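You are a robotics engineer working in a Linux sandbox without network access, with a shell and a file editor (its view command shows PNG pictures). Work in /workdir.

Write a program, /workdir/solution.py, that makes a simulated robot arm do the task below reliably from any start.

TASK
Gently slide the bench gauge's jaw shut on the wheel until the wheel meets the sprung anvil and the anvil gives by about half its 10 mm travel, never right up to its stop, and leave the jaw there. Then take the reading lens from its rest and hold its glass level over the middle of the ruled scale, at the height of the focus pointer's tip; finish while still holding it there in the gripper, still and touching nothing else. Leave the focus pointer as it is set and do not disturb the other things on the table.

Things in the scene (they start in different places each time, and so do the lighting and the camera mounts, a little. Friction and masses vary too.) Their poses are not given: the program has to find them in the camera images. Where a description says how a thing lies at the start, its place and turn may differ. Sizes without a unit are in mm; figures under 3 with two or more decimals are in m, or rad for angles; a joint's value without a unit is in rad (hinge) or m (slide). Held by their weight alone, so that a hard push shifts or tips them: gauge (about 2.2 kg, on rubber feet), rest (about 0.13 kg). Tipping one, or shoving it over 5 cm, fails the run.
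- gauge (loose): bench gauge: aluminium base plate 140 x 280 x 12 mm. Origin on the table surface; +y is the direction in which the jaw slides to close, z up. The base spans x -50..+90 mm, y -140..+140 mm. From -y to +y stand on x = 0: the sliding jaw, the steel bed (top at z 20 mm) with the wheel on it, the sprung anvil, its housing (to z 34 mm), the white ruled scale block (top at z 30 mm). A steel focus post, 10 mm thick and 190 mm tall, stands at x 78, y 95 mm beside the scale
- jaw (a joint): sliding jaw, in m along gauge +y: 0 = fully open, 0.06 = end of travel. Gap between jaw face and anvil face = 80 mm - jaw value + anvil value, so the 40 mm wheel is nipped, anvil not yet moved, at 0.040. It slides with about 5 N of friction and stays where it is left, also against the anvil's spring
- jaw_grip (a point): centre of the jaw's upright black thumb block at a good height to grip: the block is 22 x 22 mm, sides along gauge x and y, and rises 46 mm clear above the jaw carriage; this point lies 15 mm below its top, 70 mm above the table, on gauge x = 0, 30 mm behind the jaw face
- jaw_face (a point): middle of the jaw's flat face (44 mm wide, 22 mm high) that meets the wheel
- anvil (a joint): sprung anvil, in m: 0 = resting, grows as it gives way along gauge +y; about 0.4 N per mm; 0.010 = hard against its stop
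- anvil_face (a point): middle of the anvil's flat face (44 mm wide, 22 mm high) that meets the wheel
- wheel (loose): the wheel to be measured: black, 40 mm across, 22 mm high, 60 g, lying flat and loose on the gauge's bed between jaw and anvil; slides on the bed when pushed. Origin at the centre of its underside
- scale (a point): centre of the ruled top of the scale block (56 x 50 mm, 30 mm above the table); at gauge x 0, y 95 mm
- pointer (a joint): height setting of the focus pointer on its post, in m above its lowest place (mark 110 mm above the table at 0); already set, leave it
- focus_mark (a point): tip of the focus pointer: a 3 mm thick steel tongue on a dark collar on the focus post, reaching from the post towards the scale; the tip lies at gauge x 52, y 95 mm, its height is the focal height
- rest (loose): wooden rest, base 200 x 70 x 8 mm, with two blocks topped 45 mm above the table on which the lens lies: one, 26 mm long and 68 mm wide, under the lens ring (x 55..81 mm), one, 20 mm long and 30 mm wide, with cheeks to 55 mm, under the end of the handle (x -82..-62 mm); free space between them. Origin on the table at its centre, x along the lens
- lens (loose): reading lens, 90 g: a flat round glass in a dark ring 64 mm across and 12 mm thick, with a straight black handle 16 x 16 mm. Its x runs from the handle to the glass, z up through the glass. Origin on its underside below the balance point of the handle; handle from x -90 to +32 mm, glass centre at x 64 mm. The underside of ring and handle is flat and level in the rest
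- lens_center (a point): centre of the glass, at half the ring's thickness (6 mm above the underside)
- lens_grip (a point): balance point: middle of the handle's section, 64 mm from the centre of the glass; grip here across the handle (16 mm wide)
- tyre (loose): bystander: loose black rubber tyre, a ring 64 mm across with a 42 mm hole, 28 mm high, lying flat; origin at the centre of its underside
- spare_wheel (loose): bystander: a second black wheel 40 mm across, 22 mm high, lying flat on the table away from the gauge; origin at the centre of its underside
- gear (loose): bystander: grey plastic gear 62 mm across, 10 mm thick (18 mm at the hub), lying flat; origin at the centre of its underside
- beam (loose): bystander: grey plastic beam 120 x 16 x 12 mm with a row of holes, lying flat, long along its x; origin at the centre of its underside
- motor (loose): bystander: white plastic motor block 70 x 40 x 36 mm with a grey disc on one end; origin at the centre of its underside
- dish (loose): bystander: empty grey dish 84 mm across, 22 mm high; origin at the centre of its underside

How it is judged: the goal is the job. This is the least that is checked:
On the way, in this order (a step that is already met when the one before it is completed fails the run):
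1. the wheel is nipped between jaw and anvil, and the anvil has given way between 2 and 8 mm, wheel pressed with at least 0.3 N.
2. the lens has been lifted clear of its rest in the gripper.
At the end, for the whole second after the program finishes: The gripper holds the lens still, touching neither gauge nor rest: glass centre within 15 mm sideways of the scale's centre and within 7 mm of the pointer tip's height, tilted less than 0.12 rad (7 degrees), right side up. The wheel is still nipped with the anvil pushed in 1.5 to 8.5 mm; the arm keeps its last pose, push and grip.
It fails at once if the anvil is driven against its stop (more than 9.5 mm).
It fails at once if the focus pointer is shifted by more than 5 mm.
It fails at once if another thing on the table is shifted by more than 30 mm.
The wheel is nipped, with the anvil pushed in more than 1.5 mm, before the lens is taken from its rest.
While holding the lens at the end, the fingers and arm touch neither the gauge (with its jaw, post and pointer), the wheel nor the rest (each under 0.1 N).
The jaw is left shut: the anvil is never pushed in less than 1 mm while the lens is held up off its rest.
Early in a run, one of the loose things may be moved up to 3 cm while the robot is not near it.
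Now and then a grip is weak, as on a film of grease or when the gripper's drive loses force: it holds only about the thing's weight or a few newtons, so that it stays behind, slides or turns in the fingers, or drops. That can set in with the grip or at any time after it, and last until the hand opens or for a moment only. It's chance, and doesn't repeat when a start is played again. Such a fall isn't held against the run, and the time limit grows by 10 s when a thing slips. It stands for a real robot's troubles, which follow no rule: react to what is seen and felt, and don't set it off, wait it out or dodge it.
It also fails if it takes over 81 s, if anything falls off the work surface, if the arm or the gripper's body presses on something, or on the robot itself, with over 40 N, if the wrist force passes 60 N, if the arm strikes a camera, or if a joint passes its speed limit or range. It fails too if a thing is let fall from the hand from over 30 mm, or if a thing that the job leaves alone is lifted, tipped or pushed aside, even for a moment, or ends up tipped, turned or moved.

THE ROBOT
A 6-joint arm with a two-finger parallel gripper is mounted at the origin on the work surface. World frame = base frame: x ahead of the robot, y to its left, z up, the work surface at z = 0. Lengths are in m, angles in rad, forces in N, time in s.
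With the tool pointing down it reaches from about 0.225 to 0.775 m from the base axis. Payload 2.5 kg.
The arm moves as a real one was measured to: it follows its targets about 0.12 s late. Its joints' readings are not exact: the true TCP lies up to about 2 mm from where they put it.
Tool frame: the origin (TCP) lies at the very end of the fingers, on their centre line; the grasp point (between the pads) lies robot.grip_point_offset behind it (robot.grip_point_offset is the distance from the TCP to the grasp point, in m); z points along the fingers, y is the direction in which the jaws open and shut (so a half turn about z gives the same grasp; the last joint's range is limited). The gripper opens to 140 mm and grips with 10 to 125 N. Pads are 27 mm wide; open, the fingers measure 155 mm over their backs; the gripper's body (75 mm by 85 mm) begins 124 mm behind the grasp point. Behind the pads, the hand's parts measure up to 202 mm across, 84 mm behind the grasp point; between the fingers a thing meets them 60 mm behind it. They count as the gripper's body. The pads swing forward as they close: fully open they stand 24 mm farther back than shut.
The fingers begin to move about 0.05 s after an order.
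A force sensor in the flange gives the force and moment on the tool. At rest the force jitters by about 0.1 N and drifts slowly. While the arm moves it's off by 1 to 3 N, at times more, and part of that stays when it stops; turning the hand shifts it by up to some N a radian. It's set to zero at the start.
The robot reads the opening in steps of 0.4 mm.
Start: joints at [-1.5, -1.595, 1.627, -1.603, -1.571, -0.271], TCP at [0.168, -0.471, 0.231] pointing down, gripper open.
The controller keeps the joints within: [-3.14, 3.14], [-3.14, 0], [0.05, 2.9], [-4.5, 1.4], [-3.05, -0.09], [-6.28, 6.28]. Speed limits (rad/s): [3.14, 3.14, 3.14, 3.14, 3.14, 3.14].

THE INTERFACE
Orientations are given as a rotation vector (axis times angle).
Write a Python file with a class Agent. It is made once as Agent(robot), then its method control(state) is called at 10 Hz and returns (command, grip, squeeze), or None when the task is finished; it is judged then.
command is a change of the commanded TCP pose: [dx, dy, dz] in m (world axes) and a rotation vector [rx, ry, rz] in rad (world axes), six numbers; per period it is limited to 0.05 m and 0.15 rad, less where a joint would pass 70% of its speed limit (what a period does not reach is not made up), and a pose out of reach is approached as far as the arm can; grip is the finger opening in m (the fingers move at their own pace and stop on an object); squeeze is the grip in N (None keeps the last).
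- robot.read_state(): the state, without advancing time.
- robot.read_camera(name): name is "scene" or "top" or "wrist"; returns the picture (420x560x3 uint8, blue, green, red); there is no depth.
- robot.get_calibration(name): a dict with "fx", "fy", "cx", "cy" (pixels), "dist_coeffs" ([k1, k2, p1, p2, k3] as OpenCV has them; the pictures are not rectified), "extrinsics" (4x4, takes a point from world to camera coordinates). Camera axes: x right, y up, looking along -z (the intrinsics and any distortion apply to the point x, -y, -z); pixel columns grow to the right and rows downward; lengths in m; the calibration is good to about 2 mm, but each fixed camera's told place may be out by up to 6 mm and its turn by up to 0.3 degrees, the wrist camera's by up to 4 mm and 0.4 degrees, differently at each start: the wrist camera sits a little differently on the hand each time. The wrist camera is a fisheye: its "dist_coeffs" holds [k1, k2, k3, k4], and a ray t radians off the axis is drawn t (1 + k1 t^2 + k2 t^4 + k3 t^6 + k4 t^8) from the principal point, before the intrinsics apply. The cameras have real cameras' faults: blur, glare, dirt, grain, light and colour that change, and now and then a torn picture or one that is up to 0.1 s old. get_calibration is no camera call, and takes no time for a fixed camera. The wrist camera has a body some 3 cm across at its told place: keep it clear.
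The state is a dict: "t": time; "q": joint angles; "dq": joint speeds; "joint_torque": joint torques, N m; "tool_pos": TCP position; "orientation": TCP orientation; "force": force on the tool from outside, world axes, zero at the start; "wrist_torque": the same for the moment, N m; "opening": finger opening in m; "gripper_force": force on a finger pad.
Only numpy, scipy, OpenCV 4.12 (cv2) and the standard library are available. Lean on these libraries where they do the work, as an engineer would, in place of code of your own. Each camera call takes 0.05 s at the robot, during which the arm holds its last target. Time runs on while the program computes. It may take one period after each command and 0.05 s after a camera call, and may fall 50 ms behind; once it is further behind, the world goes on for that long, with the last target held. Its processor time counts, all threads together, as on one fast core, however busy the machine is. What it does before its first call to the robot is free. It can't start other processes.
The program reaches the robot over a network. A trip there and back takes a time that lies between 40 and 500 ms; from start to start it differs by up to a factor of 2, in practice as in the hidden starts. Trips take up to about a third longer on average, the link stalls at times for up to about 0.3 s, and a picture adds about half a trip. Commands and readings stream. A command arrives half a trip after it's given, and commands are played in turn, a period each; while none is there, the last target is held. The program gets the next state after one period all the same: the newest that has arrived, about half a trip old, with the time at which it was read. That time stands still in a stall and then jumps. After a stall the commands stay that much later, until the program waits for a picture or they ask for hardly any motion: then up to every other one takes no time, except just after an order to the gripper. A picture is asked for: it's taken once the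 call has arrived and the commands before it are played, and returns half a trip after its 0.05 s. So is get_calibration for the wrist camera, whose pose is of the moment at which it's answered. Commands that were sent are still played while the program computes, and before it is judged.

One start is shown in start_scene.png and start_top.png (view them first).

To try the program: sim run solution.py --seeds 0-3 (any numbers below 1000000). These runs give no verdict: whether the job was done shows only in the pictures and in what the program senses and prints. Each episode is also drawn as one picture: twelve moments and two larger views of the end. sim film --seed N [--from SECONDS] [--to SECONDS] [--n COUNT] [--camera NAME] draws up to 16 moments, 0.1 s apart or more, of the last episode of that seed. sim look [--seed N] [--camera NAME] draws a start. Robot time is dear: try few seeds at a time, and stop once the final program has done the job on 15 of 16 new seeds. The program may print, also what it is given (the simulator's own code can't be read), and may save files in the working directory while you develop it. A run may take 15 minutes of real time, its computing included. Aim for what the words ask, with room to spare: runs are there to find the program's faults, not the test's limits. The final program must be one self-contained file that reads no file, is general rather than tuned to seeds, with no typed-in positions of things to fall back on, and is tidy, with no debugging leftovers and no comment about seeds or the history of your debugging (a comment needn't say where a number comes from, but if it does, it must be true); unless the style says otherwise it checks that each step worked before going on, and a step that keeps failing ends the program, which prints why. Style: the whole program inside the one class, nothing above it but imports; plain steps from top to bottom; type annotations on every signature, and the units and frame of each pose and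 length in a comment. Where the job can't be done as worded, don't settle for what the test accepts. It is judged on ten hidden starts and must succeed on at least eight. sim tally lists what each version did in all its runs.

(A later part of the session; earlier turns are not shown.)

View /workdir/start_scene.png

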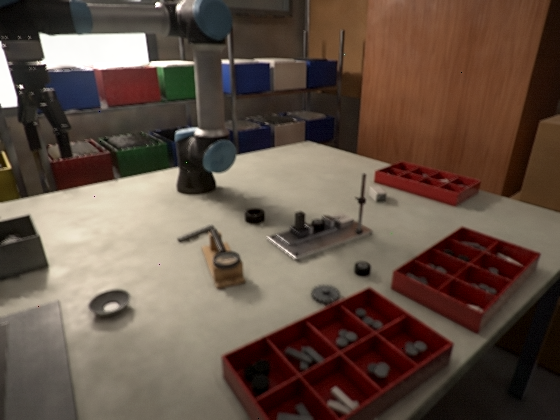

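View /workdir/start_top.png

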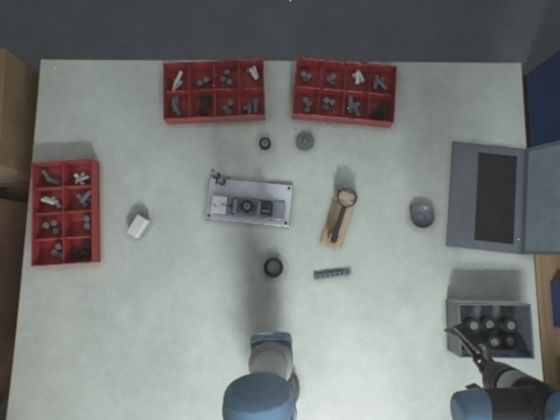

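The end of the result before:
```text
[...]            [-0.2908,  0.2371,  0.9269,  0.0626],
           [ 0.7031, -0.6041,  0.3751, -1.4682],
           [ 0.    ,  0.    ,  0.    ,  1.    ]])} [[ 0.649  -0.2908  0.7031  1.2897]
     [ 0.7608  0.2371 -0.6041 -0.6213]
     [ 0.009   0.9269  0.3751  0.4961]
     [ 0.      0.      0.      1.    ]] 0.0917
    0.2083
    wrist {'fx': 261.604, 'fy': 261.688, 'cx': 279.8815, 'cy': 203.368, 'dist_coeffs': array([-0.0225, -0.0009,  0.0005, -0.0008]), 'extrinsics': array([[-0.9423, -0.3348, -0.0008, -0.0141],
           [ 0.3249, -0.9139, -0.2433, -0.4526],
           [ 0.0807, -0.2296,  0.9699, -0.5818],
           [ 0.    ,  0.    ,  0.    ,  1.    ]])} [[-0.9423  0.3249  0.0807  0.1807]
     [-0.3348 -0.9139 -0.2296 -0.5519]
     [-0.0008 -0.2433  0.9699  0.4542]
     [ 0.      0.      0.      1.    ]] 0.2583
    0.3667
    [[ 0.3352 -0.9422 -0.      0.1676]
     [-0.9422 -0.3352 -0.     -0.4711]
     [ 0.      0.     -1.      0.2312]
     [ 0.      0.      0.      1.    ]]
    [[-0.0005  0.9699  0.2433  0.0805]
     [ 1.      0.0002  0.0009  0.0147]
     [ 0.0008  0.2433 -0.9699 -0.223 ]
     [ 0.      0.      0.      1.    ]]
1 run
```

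```bash
cd /workdir; cat > p1.py <<'E'
import numpy as np, cv2, pickle, time
from scipy.spatial.transform import Rotation as R
def down(yaw,pitch=0,roll=0): return R.from_euler('z',yaw)*R.from_euler('y',pitch)*R.from_euler('x',np.pi+roll)
class Agent:
    def __init__(s, robot):
        s.r=robot; np.set_printoptions(precision=4,suppress=True); s.g=s.run(); s.D=[]; s.grip=0.0
    def control(s, st):
        s.st=st
        return next(s.g,None)
    def move(s,p,r,v=0.3):
        p=np.array(p,float); dp=p-s.p; dr=(r*s.R.inv()).as_rotvec()
        n=int(max(np.linalg.norm(dp)/v,np.linalg.norm(dr)/0.8,0.4)*15)+1
        u=np.diff((1-np.cos(np.linspace(0,np.pi,n+1)))/2)
        for k in u: yield np.r_[dp*k,dr*k],s.grip,40
        s.p,s.R=p,r
        for k in range(7): yield np.zeros(6),s.grip,40
        print(s.st['t'],s.st['tool_pos']-p,(R.from_rotvec(s.st['orientation'])*r.inv()).as_rotvec(),s.st['force'],s.st['q'])
    def snap(s,n):
        im=s.r.read_camera(n); c=s.r.get_calibration(n); s.D.append((n,im,c,s.r.read_state()))
    def run(s):
        s.p=s.st['tool_pos'].copy(); s.R=R.from_rotvec(s.st['orientation'])
        s.snap('top'); s.snap('scene'); s.snap('wrist')
        y=0.3; G=R.from_euler('z',y); o=np.array([0.59,-0.123,0])
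        yield from s.move([0.4,-0.3,0.25],down(-0.4))
        for p,r in [((-.08,0,.22),down(y)),((-.08,0,.11),down(y)),((-.13,.095,.10),down(y)),((-.13,.095,.10),down(y,-0.5)),((-.08,-.1,.15),down(y+.8)),((0,-.13,.12),down(y+np.pi/2)),((0,-.15,.065),down(y+np.pi/2))]:
            yield from s.move(o+G.apply(p),r); s.snap('wrist')
        yield from s.move(s.p+[0,0,.2],s.R)
        y=-0.49; G=R.from_euler('z',y); o=np.array([0.635,0.143,0]); s.grip=0.05
        for p,r in [((-.03,0,.26),down(y)),((-.05,0,.15),down(y)),((-.03,0,.09),down(y))]:
            yield from s.move(o+G.apply(p),r); s.snap('wrist')
        s.snap('top'); s.snap('scene')
        pickle.dump(s.D,open('d/p1.pk','wb'))
E
sim run p1.py --seeds 1; python3 -c "
import pickle,cv2,numpy as np
D=pickle.load(open('d/p1.pk','rb'))
I=[d[1] for d in D]
for i,im in enumerate(I): cv2.imwrite(f'd/a{i}.png',cv2.resize(im,None,fx=3,fy=3,interpolation=cv2.INTER_CUBIC))
cv2.imwrite('m.png',np.vstack([np.hstack(I[3+3*k:6+3*k]) for k in range(4)]))
from scipy.spatial.transform import Rotation as R
np.set_printoptions(precision=4,suppress=True)
for n,im,c,st in D:
  if n=='wrist':
    T=np.eye(4);T[:3,:3]=R.from_rotvec(st['orientation']).as_matrix();T[:3,3]=st['tool_pos']
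    M=np.linalg.inv(T)@np.linalg.inv(c['extrinsics']);print(M[:3,3],R.from_matrix(M[:3,:3]).as_rotvec())
"
```

View /workdir/m.png

```text
seed 1: ran (28.37 s)
  peaks (forces smoothed over 0.04 s; joint_speed as a share of its limit): {'wrist_N': 1.81, 'joint_speed': 0.33}
  printed:
    2.6583 [-0.  0. -0.] [0. 0. 0.] [ 1.1421  2.6679 -0.4558] [-0.9148 -1.5949  1.5796 -1.5555 -1.5708 -0.5148]
    4.7583 [ 0.  0. -0.] [ 0. -0. -0.] [ 0.4999  4.9068 -0.3279] [-0.5317 -1.5102  1.5699 -1.6304 -1.5708 -0.8317]
    6.3583 [0. 0. 0.] [-0. -0.  0.] [0.564  5.3148 0.2205] [-0.5317 -1.4583  1.8002 -1.9128 -1.5708 -0.8317]
    7.925 [-0.  0. -0.] [0. 0. 0.] [0.7675 4.9378 0.0919] [-0.467  -1.6715  2.0421 -1.9414 -1.5708 -0.7671]
    9.775 [-0.  0. -0.] [0. 0. 0.] [-0.5291  4.9824  1.631 ] [-0.8582 -2.0031  2.4475 -2.2308 -1.1161 -1.1081]
    12.4417 [0. 0. 0.] [-0. -0.  0.] [-1.1232  6.2977  0.1243] [-0.6467 -1.3423  1.5558 -1.7844 -1.5708 -1.7467]
    14.7917 [-0.  0. -0.] [ 0.      0.0001 -0.    ] [-4.3917  5.9827  0.0195] [-0.5745 -1.1358  1.3533 -1.7882 -1.5708 -2.4453]
    16.3583 [ 0. -0.  0.] [-0. -0. -0.] [-4.5969  5.9784  0.1244] [-0.5935 -1.0704  1.4003 -1.9007 -1.5708 -2.4643]
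    18.3583 [0. 0. 0.] [ 0. -0. -0.] [-3.9718  6.2679 -0.1379] [-0.5935 -1.1121  0.9461 -1.4047 -1.5708 -2.4643]
    23.55 [0. 0. 0.] [-0. -0.  0.] [1.4995 2.7454 0.6993] [ 0.0378 -1.2759  1.1885 -1.4834 -1.5708  0.5278]
    25.1083 [0. 0. 0.] [ 0. -0. -0.] [1.8524 2.5187 0.4887] [ 0.0547 -1.2968  1.4978 -1.7718 -1.5708  0.5447]
    26.675 [0. 0. 0.] [ 0. -0. -0.] [1.3671 2.6101 0.1635] [ 0.0378 -1.2254  1.5608 -1.9062 -1.5708  0.5278]
seed 1 drawn, picture: /workdir/pics/film_2_1.png
1 run
[ 0.0805  0.0147 -0.223 ] [2.0907 2.0915 0.2592]
[ 0.0805  0.0147 -0.223 ] [2.0907 2.0914 0.2592]
[ 0.0805  0.0147 -0.223 ] [2.0907 2.0915 0.2591]
[ 0.0805  0.0147 -0.223 ] [2.0908 2.0914 0.2592]
[ 0.0805  0.0147 -0.223 ] [2.0907 2.0915 0.2592]
[ 0.0805  0.0147 -0.223 ] [2.0907 2.0915 0.2592]
[ 0.0806  0.0147 -0.223 ] [2.0907 2.0914 0.2592]
[ 0.0805  0.0147 -0.223 ] [2.0907 2.0915 0.2592]
[ 0.0806  0.0147 -0.223 ] [2.0907 2.0915 0.2592]
[ 0.0805  0.0147 -0.223 ] [2.0907 2.0915 0.2592]
[ 0.0805  0.0147 -0.223 ] [2.0907 2.0915 0.2592]
```

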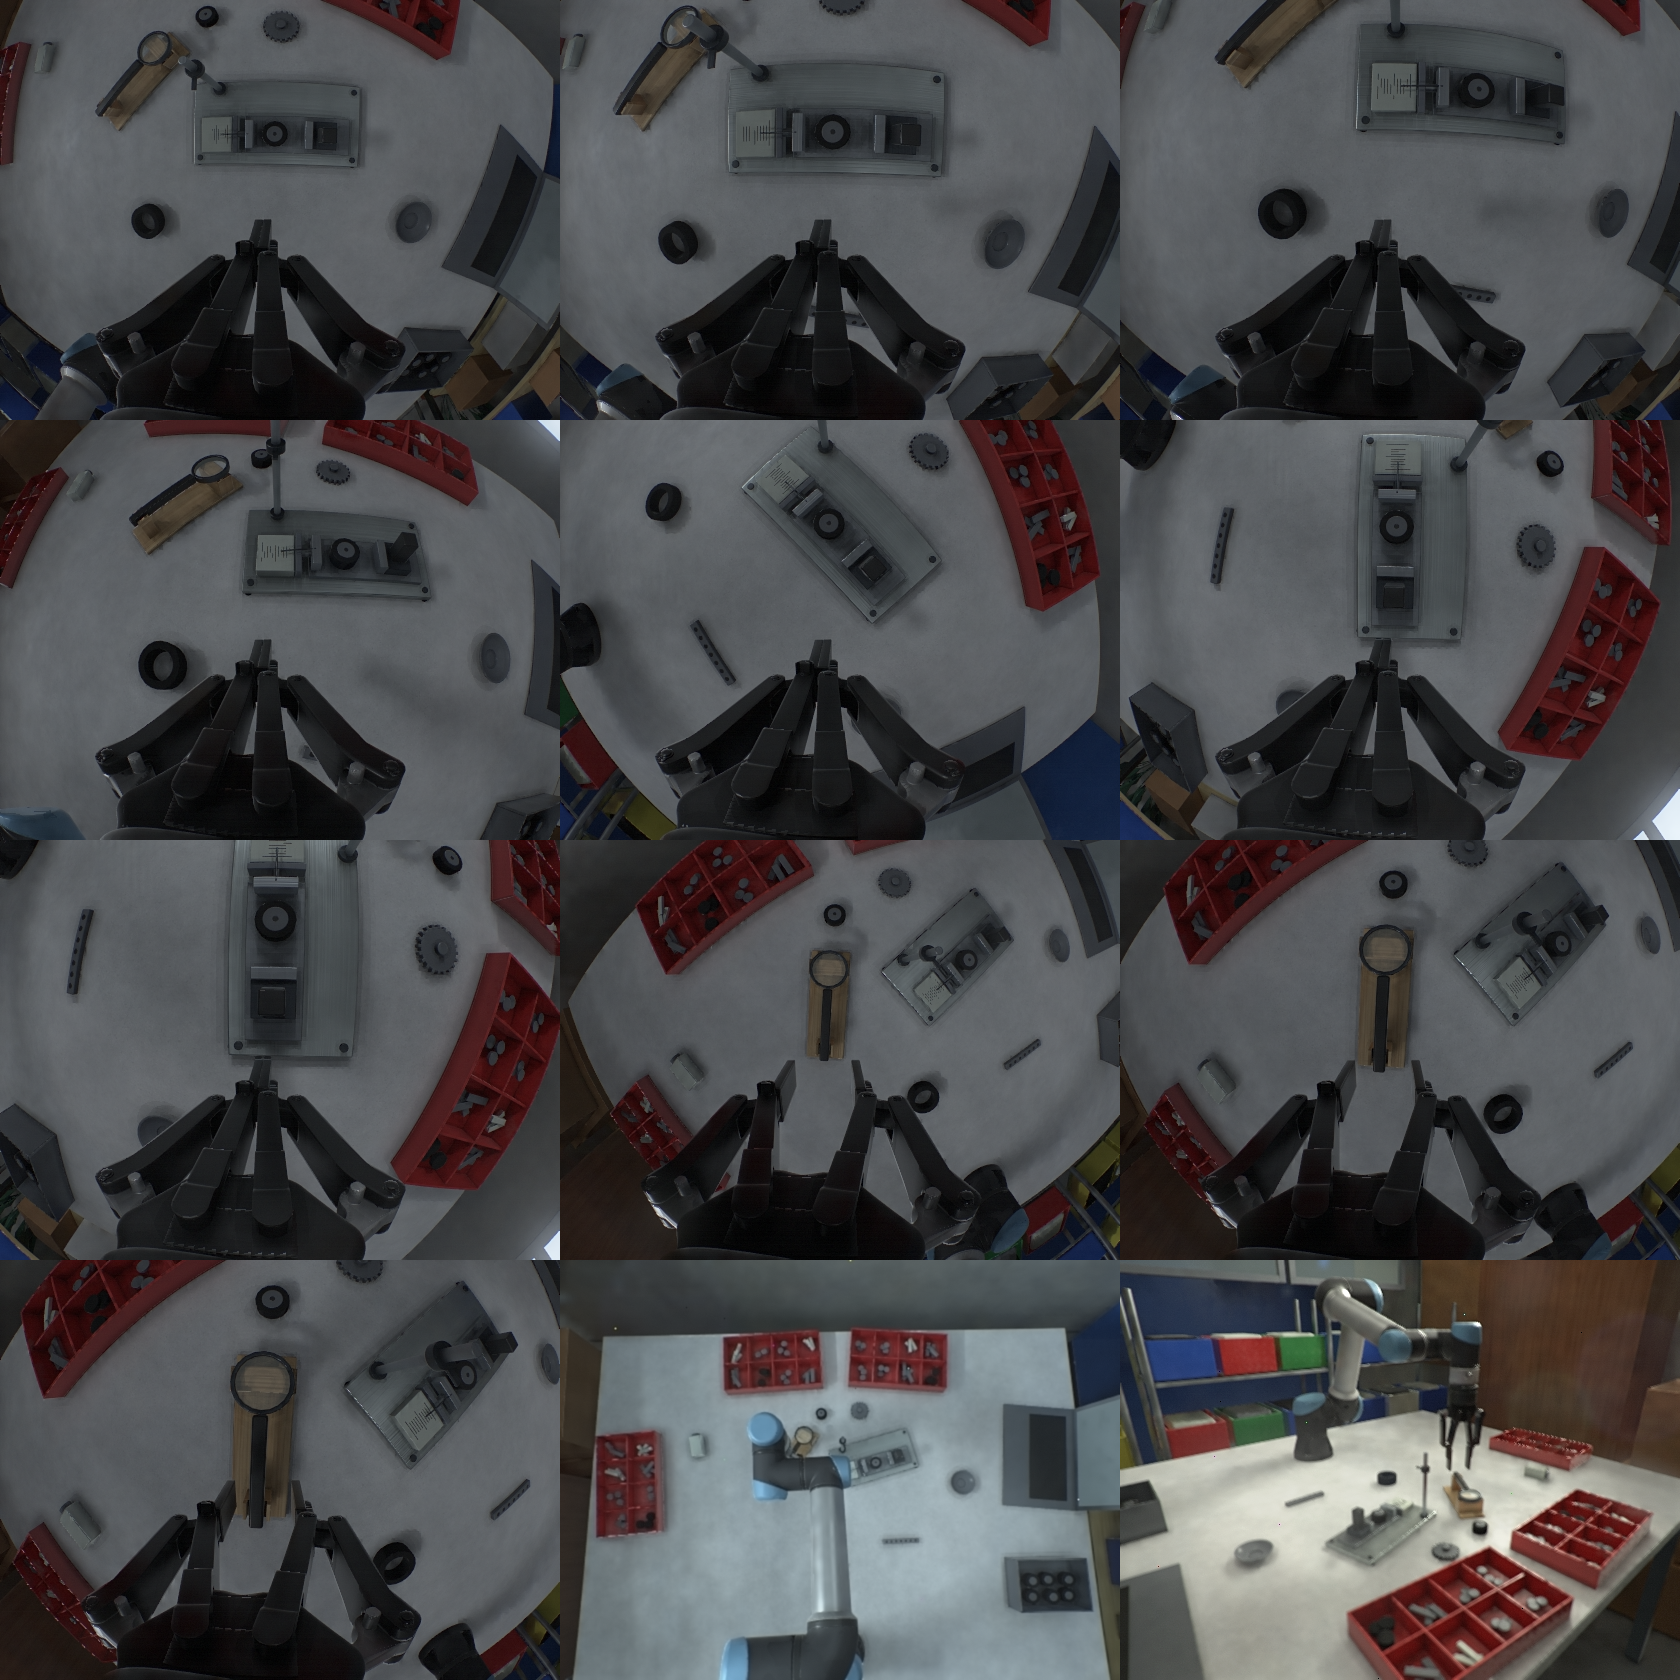

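```bash
cd /workdir; python3 -c "
import pickle,cv2,numpy as np
D=pickle.load(open('d/p1.pk','rb'))
def z(i,x0,y0,w,h,f): 
  return cv2.resize(np.clip(D[i][1][y0:y0+h,x0:x0+w]*1.8,0,255).astype('u1'),None,fx=f,fy=f,interpolation=cv2.INTER_CUBIC)
cv2.imwrite('m.png',np.vstack([z(4,110,0,300,190,5),z(6,180,0,300,190,5)]))
cv2.imwrite('m2.png',np.hstack([z(9,200,0,180,260,5),z(12,180,60,180,260,5)]))
"
```

View /workdir/m.png

View /workdir/m2.png

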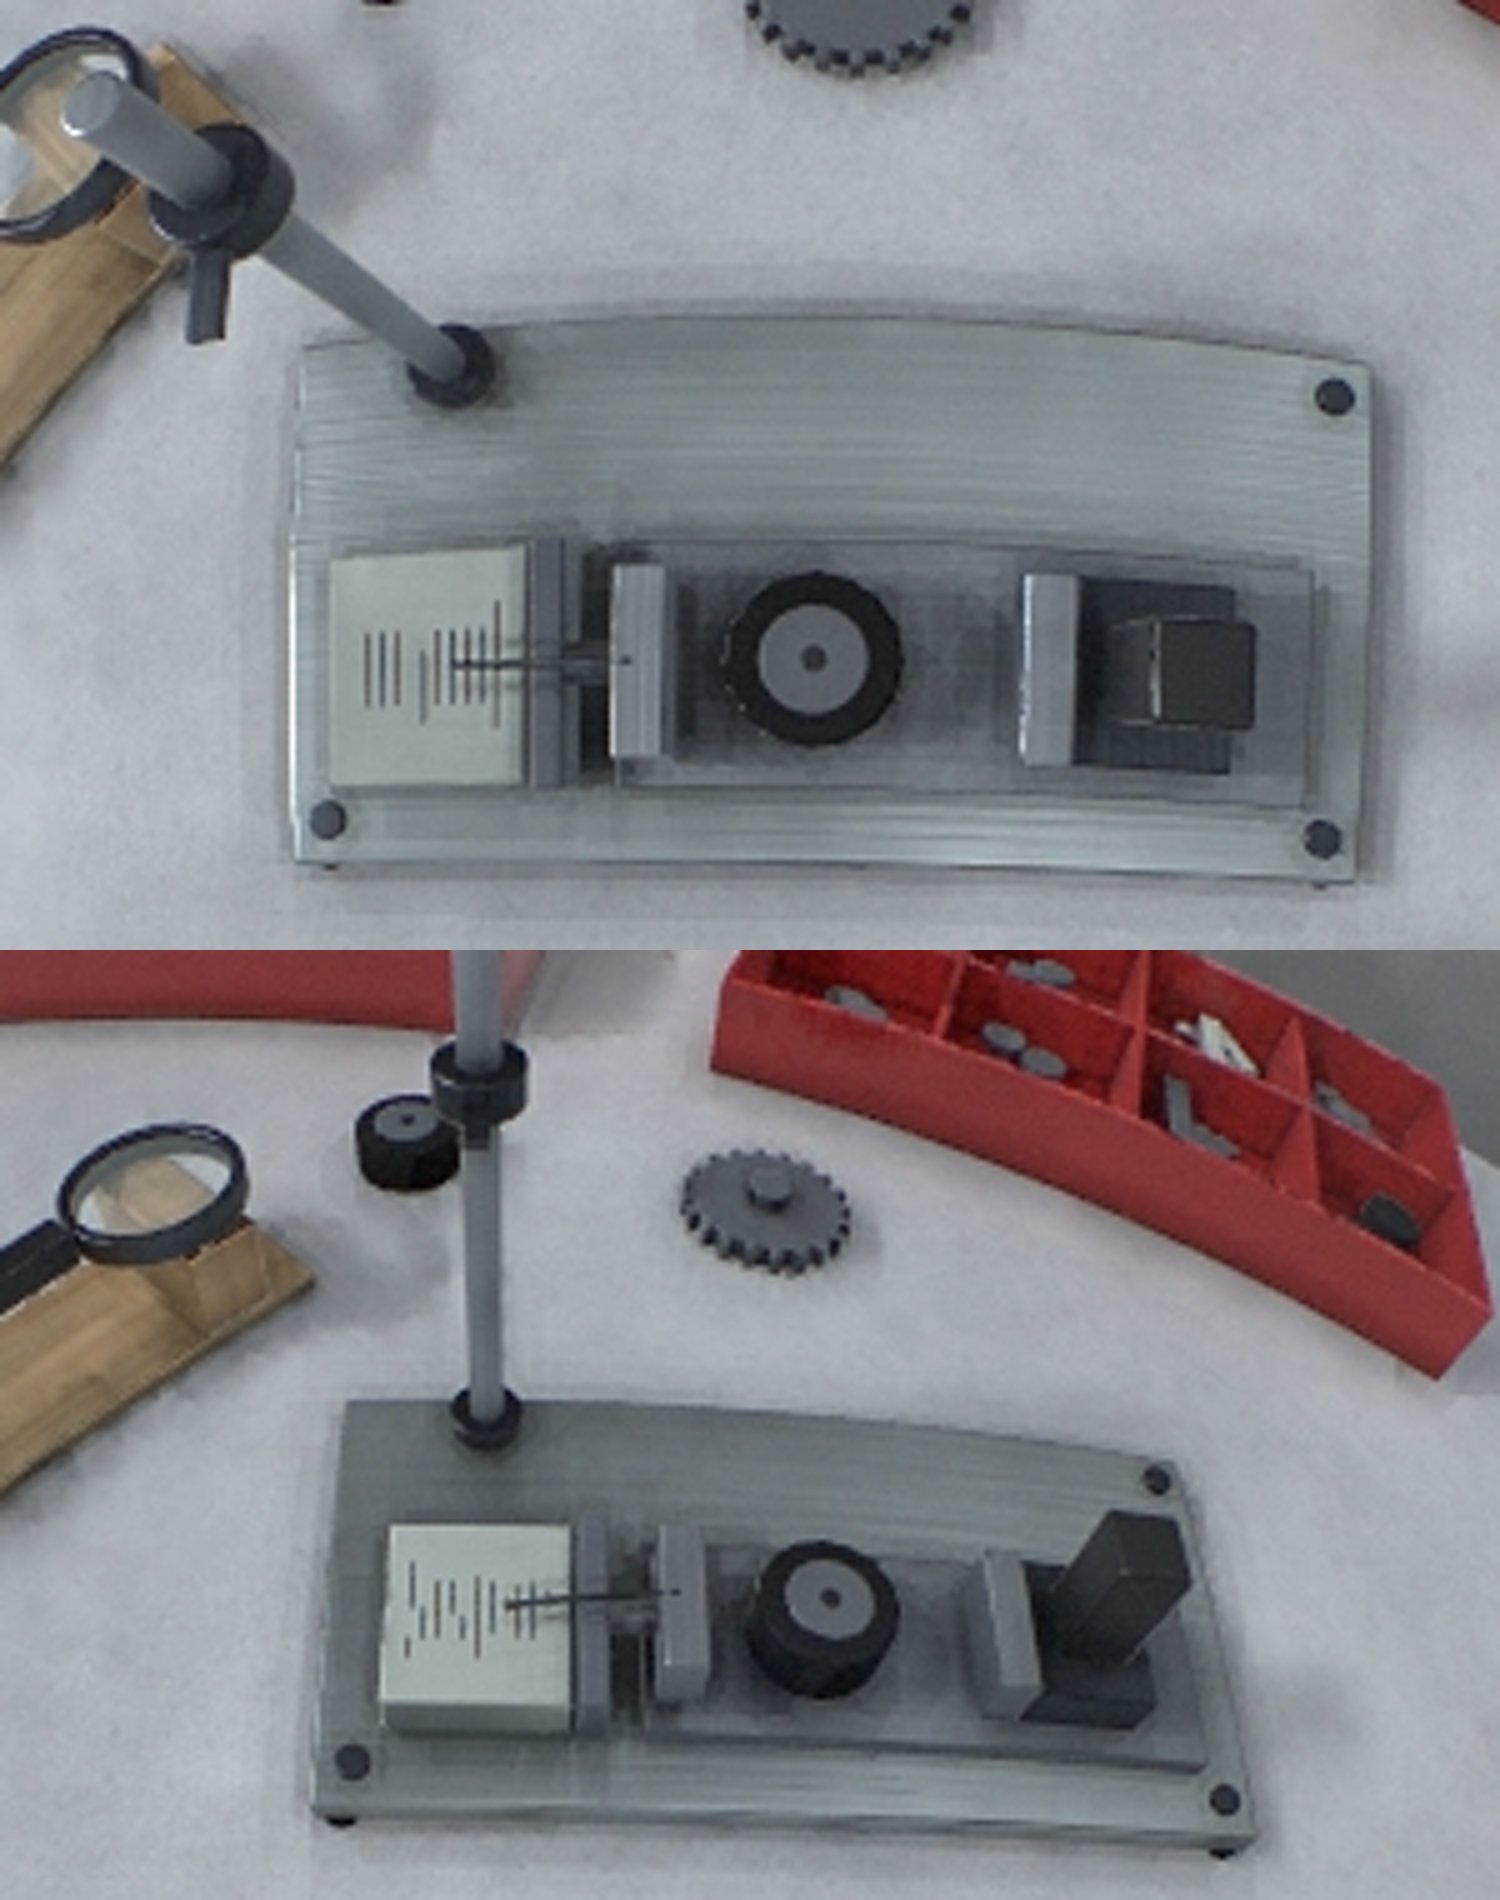

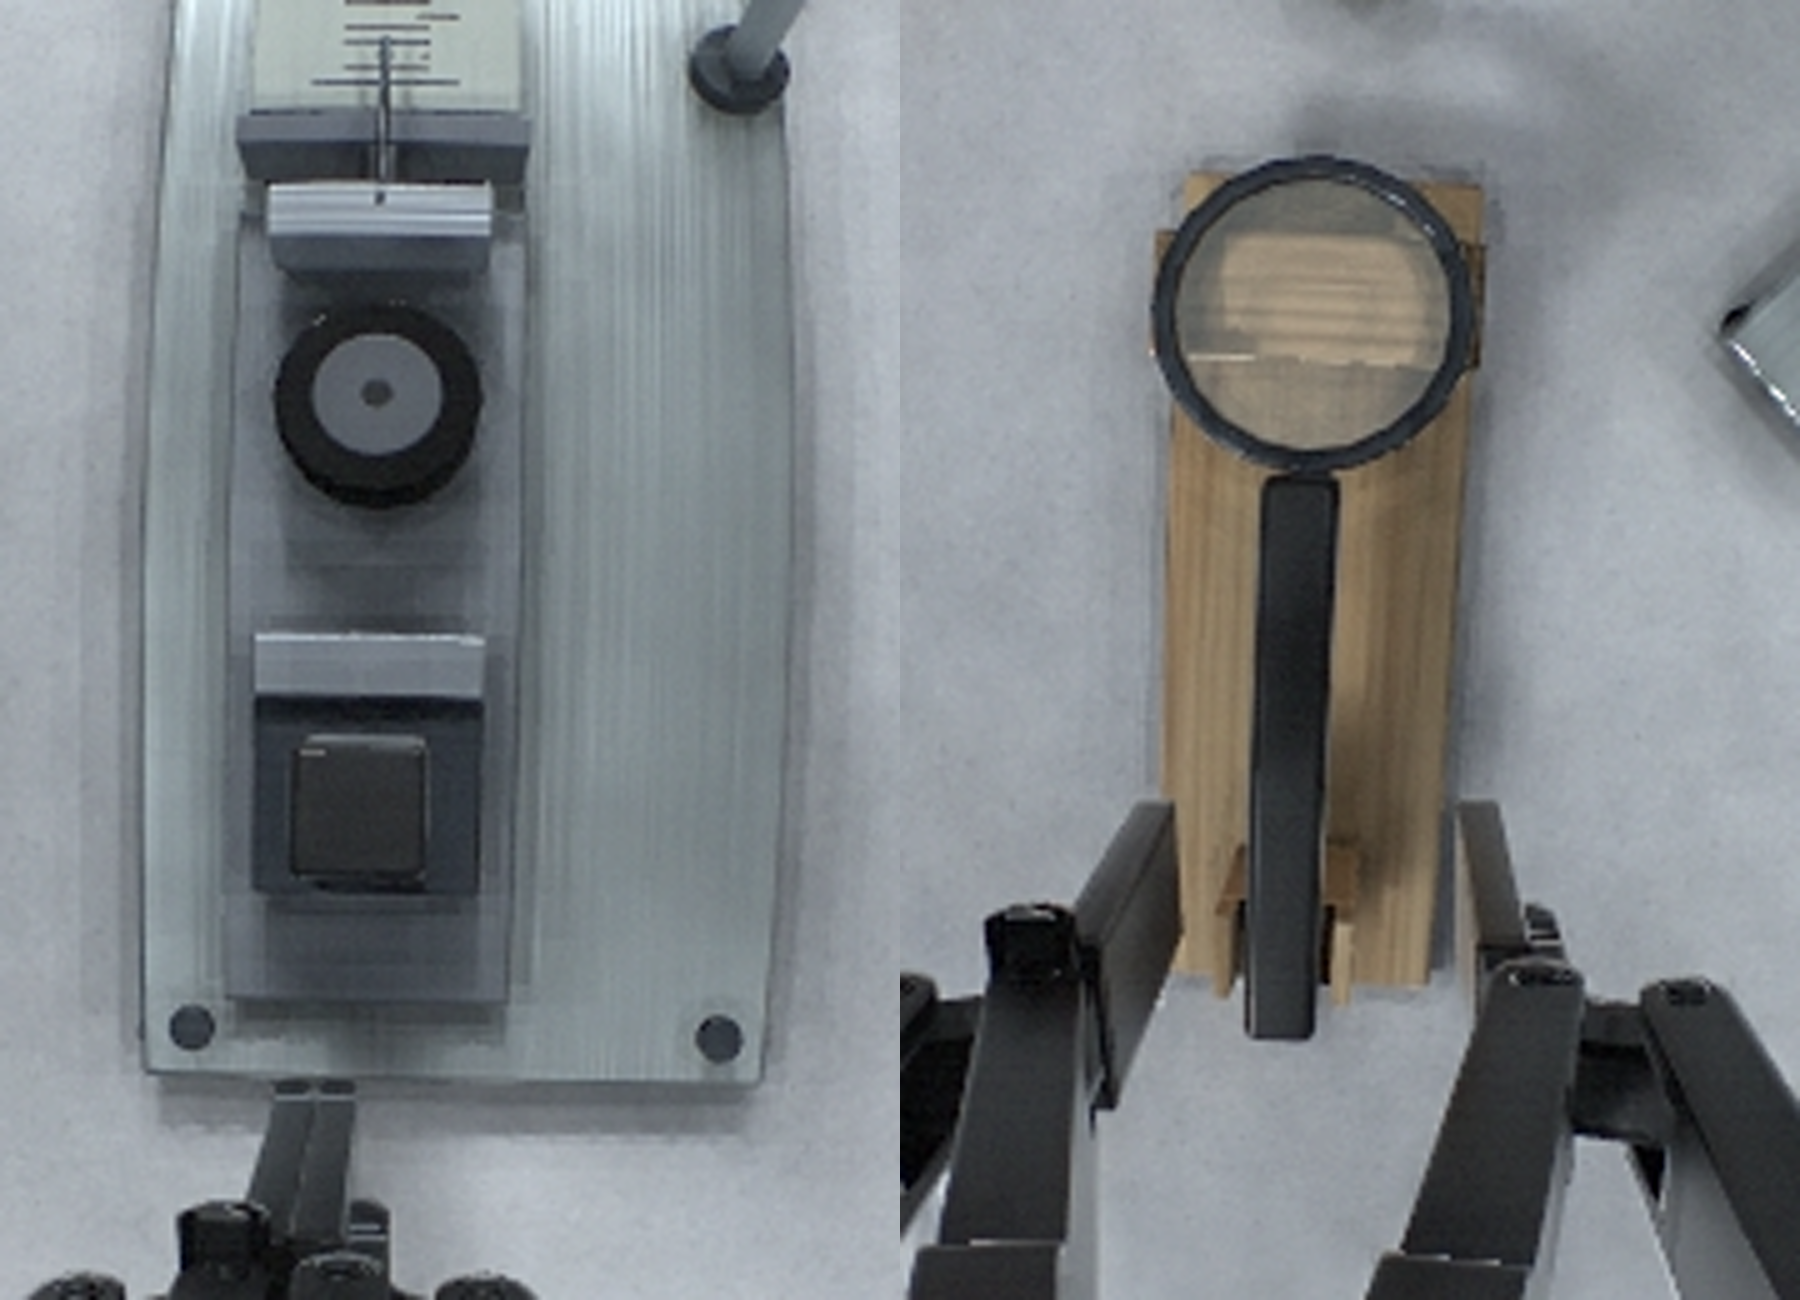

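```bash
cd /workdir; cat > u.py <<'E'
import pickle,cv2,numpy as np
from scipy.spatial.transform import Rotation as R
from scipy.optimize import least_squares
np.set_printoptions(precision=4,suppress=True,linewidth=160)
def proj(c,P):
    x,y,z=P[...,0],-P[...,1],-P[...,2]; k=c['dist_coeffs']
    r=np.hypot(x,y)+1e-12; t=np.arctan2(r,z); d=t*(1+k[0]*t**2+k[1]*t**4+k[2]*t**6+k[3]*t**8)/r
    return np.stack([c['fx']*x*d+c['cx'],c['fy']*y*d+c['cy']],-1)
def T(p,rv):
    M=np.eye(4);M[:3,:3]=R.from_rotvec(rv).as_matrix();M[:3,3]=p;return M
def ap(M,P): return P@M[:3,:3].T+M[:3,3]
E
cat > g.py <<'E'
from u import *
D=pickle.load(open('d/p1.pk','rb'))
def px(i,X,Y):
    x0,y0,oy={4:(110,0,0),6:(180,0,950),9:(200,0,0)}[i]; return [x0+(X+.5)/5-.5,y0+(Y-oy+.5)/5-.5]
K=[((90,140,12),{4:(301,347),6:(347,1402)}),((90,-140,12),{4:(1371,365),6:(1176,1461),9:(762,1076)}),((-50,-140,12),{4:(1357,874),6:(1254,1830),9:(146,1068)}),((-50,140,12),{4:(293,856),6:(310,1803)}),
((28,120,30),{4:(331,561),6:(390,1526)}),((28,70,30),{4:(524,546),6:(570,1526),9:(520,109)}),((-28,70,30),{4:(523,782),6:(570,1705),9:(252,109)}),((-28,120,30),{4:(330,781),6:(381,1702)}),((78,95,190),{4:(92,106)})]
def M(x,i): return T(x[3:6],x[6:9])@D[i][2]['extrinsics']@T([x[0],x[1],0],[0,0,x[2]])
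def f(x): return np.concatenate([proj(D[i][2],ap(M(x,i),np.array(P)/1e3))-px(i,*q) for P,o in K for i,q in o.items()]+[x[3:6]/.01,x[6:9]/.02])
r=least_squares(f,np.r_[.59,-.123,.3,np.zeros(6)]);x=r.x;print(x,r.fun)
U={'screw1':{4:(1335,397),6:(1157,1479),9:(718,1038)},'screw2':{4:(1323,838),6:(1225,1800),9:(192,1027)},'screw3':{4:(328,819),6:(352,1761)},
'hub':{4:(815,658),6:(830,1597),9:(377,393)},'needle0':{4:(626,660),6:(676,1591),9:(380,200)},'needle1':{4:(453,663),6:(507,1605),9:(386,40)},
'anv a':{4:(614,565),6:(660,1524),9:(490,184)},'anv b':{4:(662,565),6:(698,1524),9:(490,235)},'anv c':{4:(659,756),6:(703,1665),9:(269,233)},'anv d':{4:(610,755),6:(662,1665),9:(269,184)},
'jaw a':{4:(1024,574),6:(985,1550),9:(484,636)},'jaw b':{4:(1077,576),6:(1022,1553),9:(483,697)},'jaw c':{4:(1074,765),6:(1042,1683),9:(254,695)},'jaw d':{4:(1020,763),6:(1002,1681),9:(256,633)},
'th a':{4:(1158,620),6:(1113,1512),9:(424,748)},'th b':{4:(1256,622),6:(1176,1516),9:(424,880)},'th c':{4:(1254,729),6:(1191,1576),9:(292,878)},'th d':{4:(1154,726),6:(1124,1572),9:(294,746)},
'tip':{4:(205,340),6:(478,1141)},'collar top':{4:(208,186),6:(479,1064)},'foot':{4:(449,362),6:(486,1412)}}
for n,o in U.items():
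    r=least_squares(lambda P:np.concatenate([proj(D[i][2],ap(M(x,i),P/1e3))-px(i,*q) for i,q in o.items()]),[0,0,30.]);print(n,r.x.round(1),np.abs(r.fun).max().round(2))
pickle.dump(x,open('d/x.pk','wb'))
E
python3 g.py
```

```text
[ 0.6039 -0.1281  0.2724 -0.0021 -0.0014 -0.002  -0.0008 -0.0047  0.0079] [ 0.006  -0.033  -0.5791 -0.5933 -0.4909 -1.3244 -0.5222 -0.4973  0.6224  0.1857 -0.2421  1.3026  0.553   1.6119  0.009  -0.363   0.3524  1.3312 -0.8249
  0.0874  0.4297 -0.5973 -0.0113 -0.3178  0.5405 -0.1596 -0.1856  0.005   0.0764  0.3961  0.464  -0.747  -0.1352 -0.379  -0.4952 -0.0191  0.7303  0.3841
 -0.6846 -0.2545  0.215   0.0244 -0.2122 -0.1377 -0.2003 -0.0392 -0.2356  0.3973]
screw1 [  77.6 -130.    13.6] 0.5
screw2 [ -39.1 -130.    12.8] 0.47
screw3 [-38.5 128.1  14.7] 0.21
hub [ 0.1  0.9 42.8] 0.29
needle0 [-0.3 42.7 42.1] 0.65
needle1 [ 0.1 86.9 32.2] 0.41
anv a [21.1 46.2 42.8] 0.16
anv b [21.2 35.3 42.3] 0.46
anv c [-21.8  35.8  40.9] 0.63
anv d [-22.   46.8  41. ] 0.34
jaw a [ 20.8 -45.9  41.7] 0.82
jaw b [ 20.9 -57.6  42. ] 0.58
jaw c [-22.  -57.6  43. ] 0.53
jaw d [-21.9 -45.7  42.1] 0.61
th a [  9.2 -66.4  83.7] 0.64
th b [ 10.1 -86.8  83.8] 0.58
th c [-10.7 -86.2  86.5] 1.07
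th d [-11.1 -65.9  85.2] 1.21
tip [ 51.   93.4 151.1] 0.01
collar top [ 77.2  94.  154.7] 0.04
foot [78.7 94.9 18.7] 0.11
```

```bash
cd /workdir; cat > vis.py <<'E'
from typing import NamedTuple
import cv2
import numpy as np
from scipy.optimize import least_squares
from scipy.spatial.transform import Rotation


class Agent:
    class View(NamedTuple):
        shade: np.ndarray
        slope: np.ndarray
        camera: np.ndarray
        matrix: np.ndarray
        distortion: np.ndarray

    @staticmethod
    def pose(xyz=(0, 0, 0), yaw=0.0, pitch=0.0, roll=0.0):
        out = np.eye(4)
        out[:3, :3] = Rotation.from_euler("ZYX", [yaw, pitch, roll]).as_matrix()
        out[:3, 3] = xyz
        return out

    @staticmethod
    def apply(pose, points):
        return np.asarray(points) @ pose[:3, :3].T + pose[:3, 3]

    @staticmethod
    def box(xs, ys, zs, sign, step=4.0):
        rows = []
        for (x0, y0), (x1, y1), n in (((xs[0], ys[0]), (xs[1], ys[0]), (0, -1)), ((xs[0], ys[1]), (xs[1], ys[1]), (0, 1)),
                                      ((xs[0], ys[0]), (xs[0], ys[1]), (-1, 0)), ((xs[1], ys[0]), (xs[1], ys[1]), (1, 0))):
            k = max(2, round((x1 - x0 + y1 - y0) / step))
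            rows += [[x0 + u * (x1 - x0), y0 + u * (y1 - y0), *zs, *n, sign] for u in (np.arange(k) + .5) / k]
        return np.array(rows) * [1e-3, 1e-3, 1e-3, 1e-3, 1, 1, 1]

    @staticmethod
    def disc(centre, radius, zs, sign, step=3.0):
        a = np.linspace(0, 2 * np.pi, round(2 * np.pi * abs(radius) / step), endpoint=False)
        return np.array([[centre[0] + radius * c, centre[1] + radius * s, *zs, c, s, sign] for c, s in zip(np.cos(a), np.sin(a))]) * [1e-3, 1e-3, 1e-3, 1e-3, 1, 1, 1]

    def make_view(self, picture, camera, cal):
        grey = cv2.cvtColor(picture, cv2.COLOR_BGR2GRAY).astype(np.float32)
        shade = np.sqrt(cv2.GaussianBlur(grey, (0, 0), 0.7) / np.median(grey))
        slope = np.dstack([cv2.Sobel(shade, -1, 1, 0, scale=1 / 8), cv2.Sobel(shade, -1, 0, 1, scale=1 / 8)])
        K = np.array([[cal['fx'], 0, cal['cx']], [0, cal['fy'], cal['cy']], [0, 0, 1]])
        return self.View(shade, slope, camera, K, np.asarray(cal['dist_coeffs'], float))

    def project(self, view, points):
        p = (points - view.camera[:3, 3]) @ view.camera[:3, :3]
        flat = p[..., :2] / np.maximum(p[..., 2:], 1e-3)
        return cv2.fisheye.distortPoints(flat.reshape(-1, 1, 2), view.matrix, view.distortion).reshape(flat.shape)

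    def outline(self, view, walls, pose):
        eye = self.apply(np.linalg.inv(pose), view.camera[:3, 3])
        facing = np.sum((eye[:2] - walls[:, :2]) * walls[:, 4:6], axis=1) > 0
        return np.column_stack([walls[:, :2], np.where(facing, walls[:, 2], walls[:, 3])])

    def edges(self, view, walls, pose):
        pts = self.outline(view, walls, pose)
        along = np.column_stack([-walls[:, 5], walls[:, 4], np.zeros(len(walls))])
        px = self.project(view, self.apply(pose, pts))
        t = self.project(view, self.apply(pose, pts + 1e-4 * along)) - px
        n = np.column_stack([-t[:, 1], t[:, 0]])
        return pts, px, n / (np.linalg.norm(n, axis=1, keepdims=True) + 1e-12)

    @staticmethod
    def contrast(view, px, normal, sign):
        g = cv2.remap(view.slope, px.astype(np.float32), None, cv2.INTER_CUBIC)
        s = np.sum(g * normal, axis=-1)
        return np.where(sign == 0, np.abs(s), s * sign)

    def search(self, view, walls, centre, reach, yaws, cell):
        size = np.abs(walls[:, :2]).max() if False else np.linalg.norm(walls[:, :2], axis=1).max()
        walls = walls[walls[:, 6] != 0]
        h = int(size * 1.15 / cell) + 2
        n = int(reach / cell) + h
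        level = centre[2] + walls[:, 3].mean()
        plane = np.array([[cell, 0, centre[0] - n * cell], [0, cell, centre[1] - n * cell], [0, 0, level], [0, 0, 1]])
        rays = (np.linalg.inv(view.camera) @ plane)[:3]
        make = cv2.fisheye.initUndistortRectifyMap if len(view.distortion) == 4 else cv2.initUndistortRectifyMap
        maps = make(view.matrix, view.distortion, np.linalg.inv(rays), np.eye(3), (2 * n + 1, 2 * n + 1), cv2.CV_32FC1)
        ortho = cv2.GaussianBlur(cv2.remap(view.shade, *maps, cv2.INTER_LINEAR, borderMode=cv2.BORDER_REPLICATE), (0, 0), 0.7)
        g = np.dstack([cv2.Sobel(ortho, -1, 1, 0, scale=1 / 8), cv2.Sobel(ortho, -1, 0, 1, scale=1 / 8)])
        g /= np.linalg.norm(g, axis=2, keepdims=True) + 0.02
        eye = view.camera[:3, 3]
        best = (-1, None)
        for yaw in yaws:
            pose = self.pose(centre, yaw)
            p = self.apply(pose, self.outline(view, walls, pose))
            p = eye + (p - eye) * ((level - eye[2]) / (p[:, 2:] - eye[2]))
            u, v = np.clip(np.rint((p[:, :2] - centre[:2]) / cell).astype(int) + h, 0, 2 * h).T
            t = np.zeros((2 * h + 1, 2 * h + 1, 2), np.float32)
            np.add.at(t, (v, u), walls[:, 4:6] @ pose[:2, :2].T * walls[:, 6:] / len(walls))
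            _, score, _, (i, j) = cv2.minMaxLoc(cv2.matchTemplate(g, t, cv2.TM_CCORR))
            if score > best[0]:
                best = (score, self.pose(centre + cell * np.array([i + h - n, j + h - n, 0]), yaw))
        return best

    def fit(self, views, walls, start, spread, reaches=(4, 2.5, 1.5)):
        def moved(x):
            d = np.eye(4)
            d[:3, :3] = cv2.Rodrigues(x[3:] * spread[3:])[0]
            d[:3, 3] = x[:3] * spread[:3]
            return start @ d
        spread = np.array(spread)
        x = np.zeros(6)
        for reach in reaches:
            found = []
            shifts = np.arange(-reach, reach + .01, 0.125)
            for view in views:
                pts, px, n = self.edges(view, walls, moved(x))
                c = self.contrast(view, px + shifts[:, None, None] * n, n, walls[:, 6])
                k = c.argmax(axis=0)
                ok = (c.max(axis=0) > 0.012) & (k > 0) & (k < len(shifts) - 1)
                found.append((view, pts[ok], (px + shifts[k, None] * n)[ok], n[ok]))
            if min(len(f[1]) for f in found) < 6:
                return 0.0, start
            def misses(x):
                return np.concatenate([np.sum((self.project(v, self.apply(moved(x), p)) - t) * n, axis=1) for v, p, t, n in found])
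            def cost(x):
                m = misses(x)
                return np.r_[0.5 * np.sign(m) * np.sqrt(np.log1p((m / (0.3 * reach)) ** 2)), x]
            x = least_squares(cost, x, method='lm', max_nfev=60, ftol=1e-4).x
        return np.sum(np.abs(misses(x)) < 0.8) / (len(walls) * len(views)), moved(x)

    def scan(self, views, walls, pose, offsets):
        score = np.zeros(len(offsets))
        for view in views:
            mid = pose @ self.pose(offsets.mean(axis=0))
            pts, _, n = self.edges(view, walls, mid)
            px = self.project(view, self.apply(pose, pts + offsets[:, None]))
            c = self.contrast(view, px, n, walls[:, 6])
            score += np.mean(c / (np.abs(c) + 0.05), axis=1) / len(views)
        return score
E
cat > t1.py <<'E'
from u import *
from vis import Agent
import time
A=Agent(); D=pickle.load(open('d/p1.pk','rb'))
F=np.diag([1,-1,-1,1.])
V=[A.make_view(d[1],np.linalg.inv(d[2]['extrinsics'])@F,d[2]) for d in D]
b,d=A.box,A.disc
P=dict(base=b((-50,90),(-140,140),(12,12),0,10),scale=b((-28,28),(70,120),(30,30),-1,3),s1=d((79,-129),5,(13,13),1,2),s2=d((-39,-129),5,(13,13),1,2),s3=d((-39,129),5,(13,13),1,2),foot=d((78,95),11,(12,19),1))
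frame=np.vstack(list(P.values()))
Q=dict(hub=d((0,0),13,(42,42),-1),wheel=d((0,0),20,(20,42),1),anvil=b((-22,22),(35,45),(42,42),-1,2),jaw=b((-22,22),(-57,-45),(42,42),-1,2),carr=b((-22,22),(-95,-57),(20,39),1),collar=d((78,95),11,(144,156),1,2),bed=b((-28,28),(-125,45),(12,20),1,8))
def draw(i,items,f=4,gain=1.6):
    im=cv2.resize(np.clip(D[i][1]*gain,0,255).astype('u1'),None,fx=f,fy=f,interpolation=cv2.INTER_CUBIC)
    al=[]
    for w,p in items:
        _,px,n=A.edges(V[i],w,p); al.append(px)
        for q in px: cv2.circle(im,tuple(np.rint((q+.5)*f-.5).astype(int)),1,(0,0,255),-1)
    al=np.vstack(al);lo=np.maximum(al.min(0)-10,0).astype(int)*f;hi=(al.max(0)+10).astype(int)*f
    return im[lo[1]:hi[1],lo[0]:hi[0]]
if __name__=='__main__':
  sm=np.vstack([frame,Q['hub'],Q['wheel'],Q['carr'],Q['jaw'],Q['bed']])
  t=time.time();s,g=A.search(V[0],sm,np.array([.55,0,0]),.4,np.radians(np.arange(-180,180,5)),.004);print(s,g[:3,3],R.from_matrix(g[:3,:3]).as_rotvec(),time.time()-t)
  G={}
  for i in range(3,13):
    t=time.time();s,h=A.search(V[i],sm,g[:3,3],.05,np.arctan2(g[1,0],g[0,0])+np.radians(np.arange(-10,10.1,2)),.002);t1=time.time()
    q,h=A.fit([V[i]],frame,h,[.02,.02,.003,.005,.005,.1]);G[i]=h
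    o=[]
    for n,ax,vals in [('anvil',1,np.arange(-4,10,.1)),('jaw',1,np.arange(-4,50,.1)),('collar',2,np.arange(-45,40,.25))]:
        off=np.zeros((len(vals),3));off[:,ax]=vals/1e3;sc=A.scan([V[i]],Q[n],h,off);o+=[vals[sc.argmax()],sc.max()]
    print(i,round(s,2),round(q,2),h[:3,3],R.from_matrix(h[:3,:3]).as_rotvec(),np.round(o,2),round(t1-t,3),round(time.time()-t1,3))
  ims=[draw(i,[(w,G[i]) for w in list(P.values())+list(Q.values())],5) for i in (4,6)]
  W=max(i.shape[1] for i in ims);cv2.imwrite('m.png',np.vstack([np.pad(i,((0,0),(0,W-i.shape[1]),(0,0))) for i in ims]))
  pickle.dump(G,open('d/G.pk','wb'))
E
OMP_NUM_THREADS=1 python3 t1.py
```

View /workdir/m.png

```text
0.587904691696167 [ 0.598 -0.12   0.   ] [0.     0.     0.2618] 0.5048167705535889
3 0.64 0.72 [ 0.6015 -0.1267 -0.0019] [-0.0008 -0.0029  0.2829] [ 1.1   0.65  0.    0.63 -3.    0.6 ] 0.066 0.03
4 0.61 0.79 [ 0.6011 -0.1268 -0.0011] [-0.0002 -0.0035  0.2803] [ 0.8   0.61 -0.3   0.63 -1.75  0.4 ] 0.066 0.032
5 0.59 0.74 [ 0.6019 -0.1269 -0.0011] [-0.0039 -0.0036  0.277 ] [  0.9    0.51   0.2    0.59 -40.5    0.04] 0.063 0.028
6 0.57 0.87 [ 0.6024 -0.1275 -0.0007] [-0.0056 -0.0012  0.2803] [ 1.3   0.41  0.5   0.45 -1.75  0.49] 0.066 0.025
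7 0.61 0.81 [ 0.6016 -0.1295 -0.0013] [-0.0022 -0.0018  0.2802] [  0.9    0.66  -0.2    0.62 -37.     0.04] 0.066 0.026
8 0.59 0.6 [ 0.6033 -0.1314 -0.0014] [-0.0015 -0.0027  0.2783] [ 1.1   0.67  0.1   0.63 -1.75  0.26] 0.065 0.024
9 0.53 0.44 [ 0.6033 -0.1312 -0.0004] [-0.0019  0.0013  0.2791] [  0.7    0.67  -0.3    0.66 -45.     0.  ] 0.065 0.029
10 0.53 0.77 [ 0.6039 -0.1251 -0.002 ] [ 0.0002 -0.0002  0.2784] [1.2  0.57 1.4  0.51 0.25 0.59] 0.062 0.026
11 0.54 0.78 [ 0.6036 -0.1259 -0.0027] [ 0.0018 -0.0002  0.2794] [1.3  0.53 1.2  0.48 1.25 0.54] 0.065 0.028
12 0.5 0.74 [ 0.6033 -0.1266 -0.0026] [ 0.0027 -0.0017  0.2797] [1.2  0.48 0.9  0.3  0.75 0.35] 0.064 0.025
```

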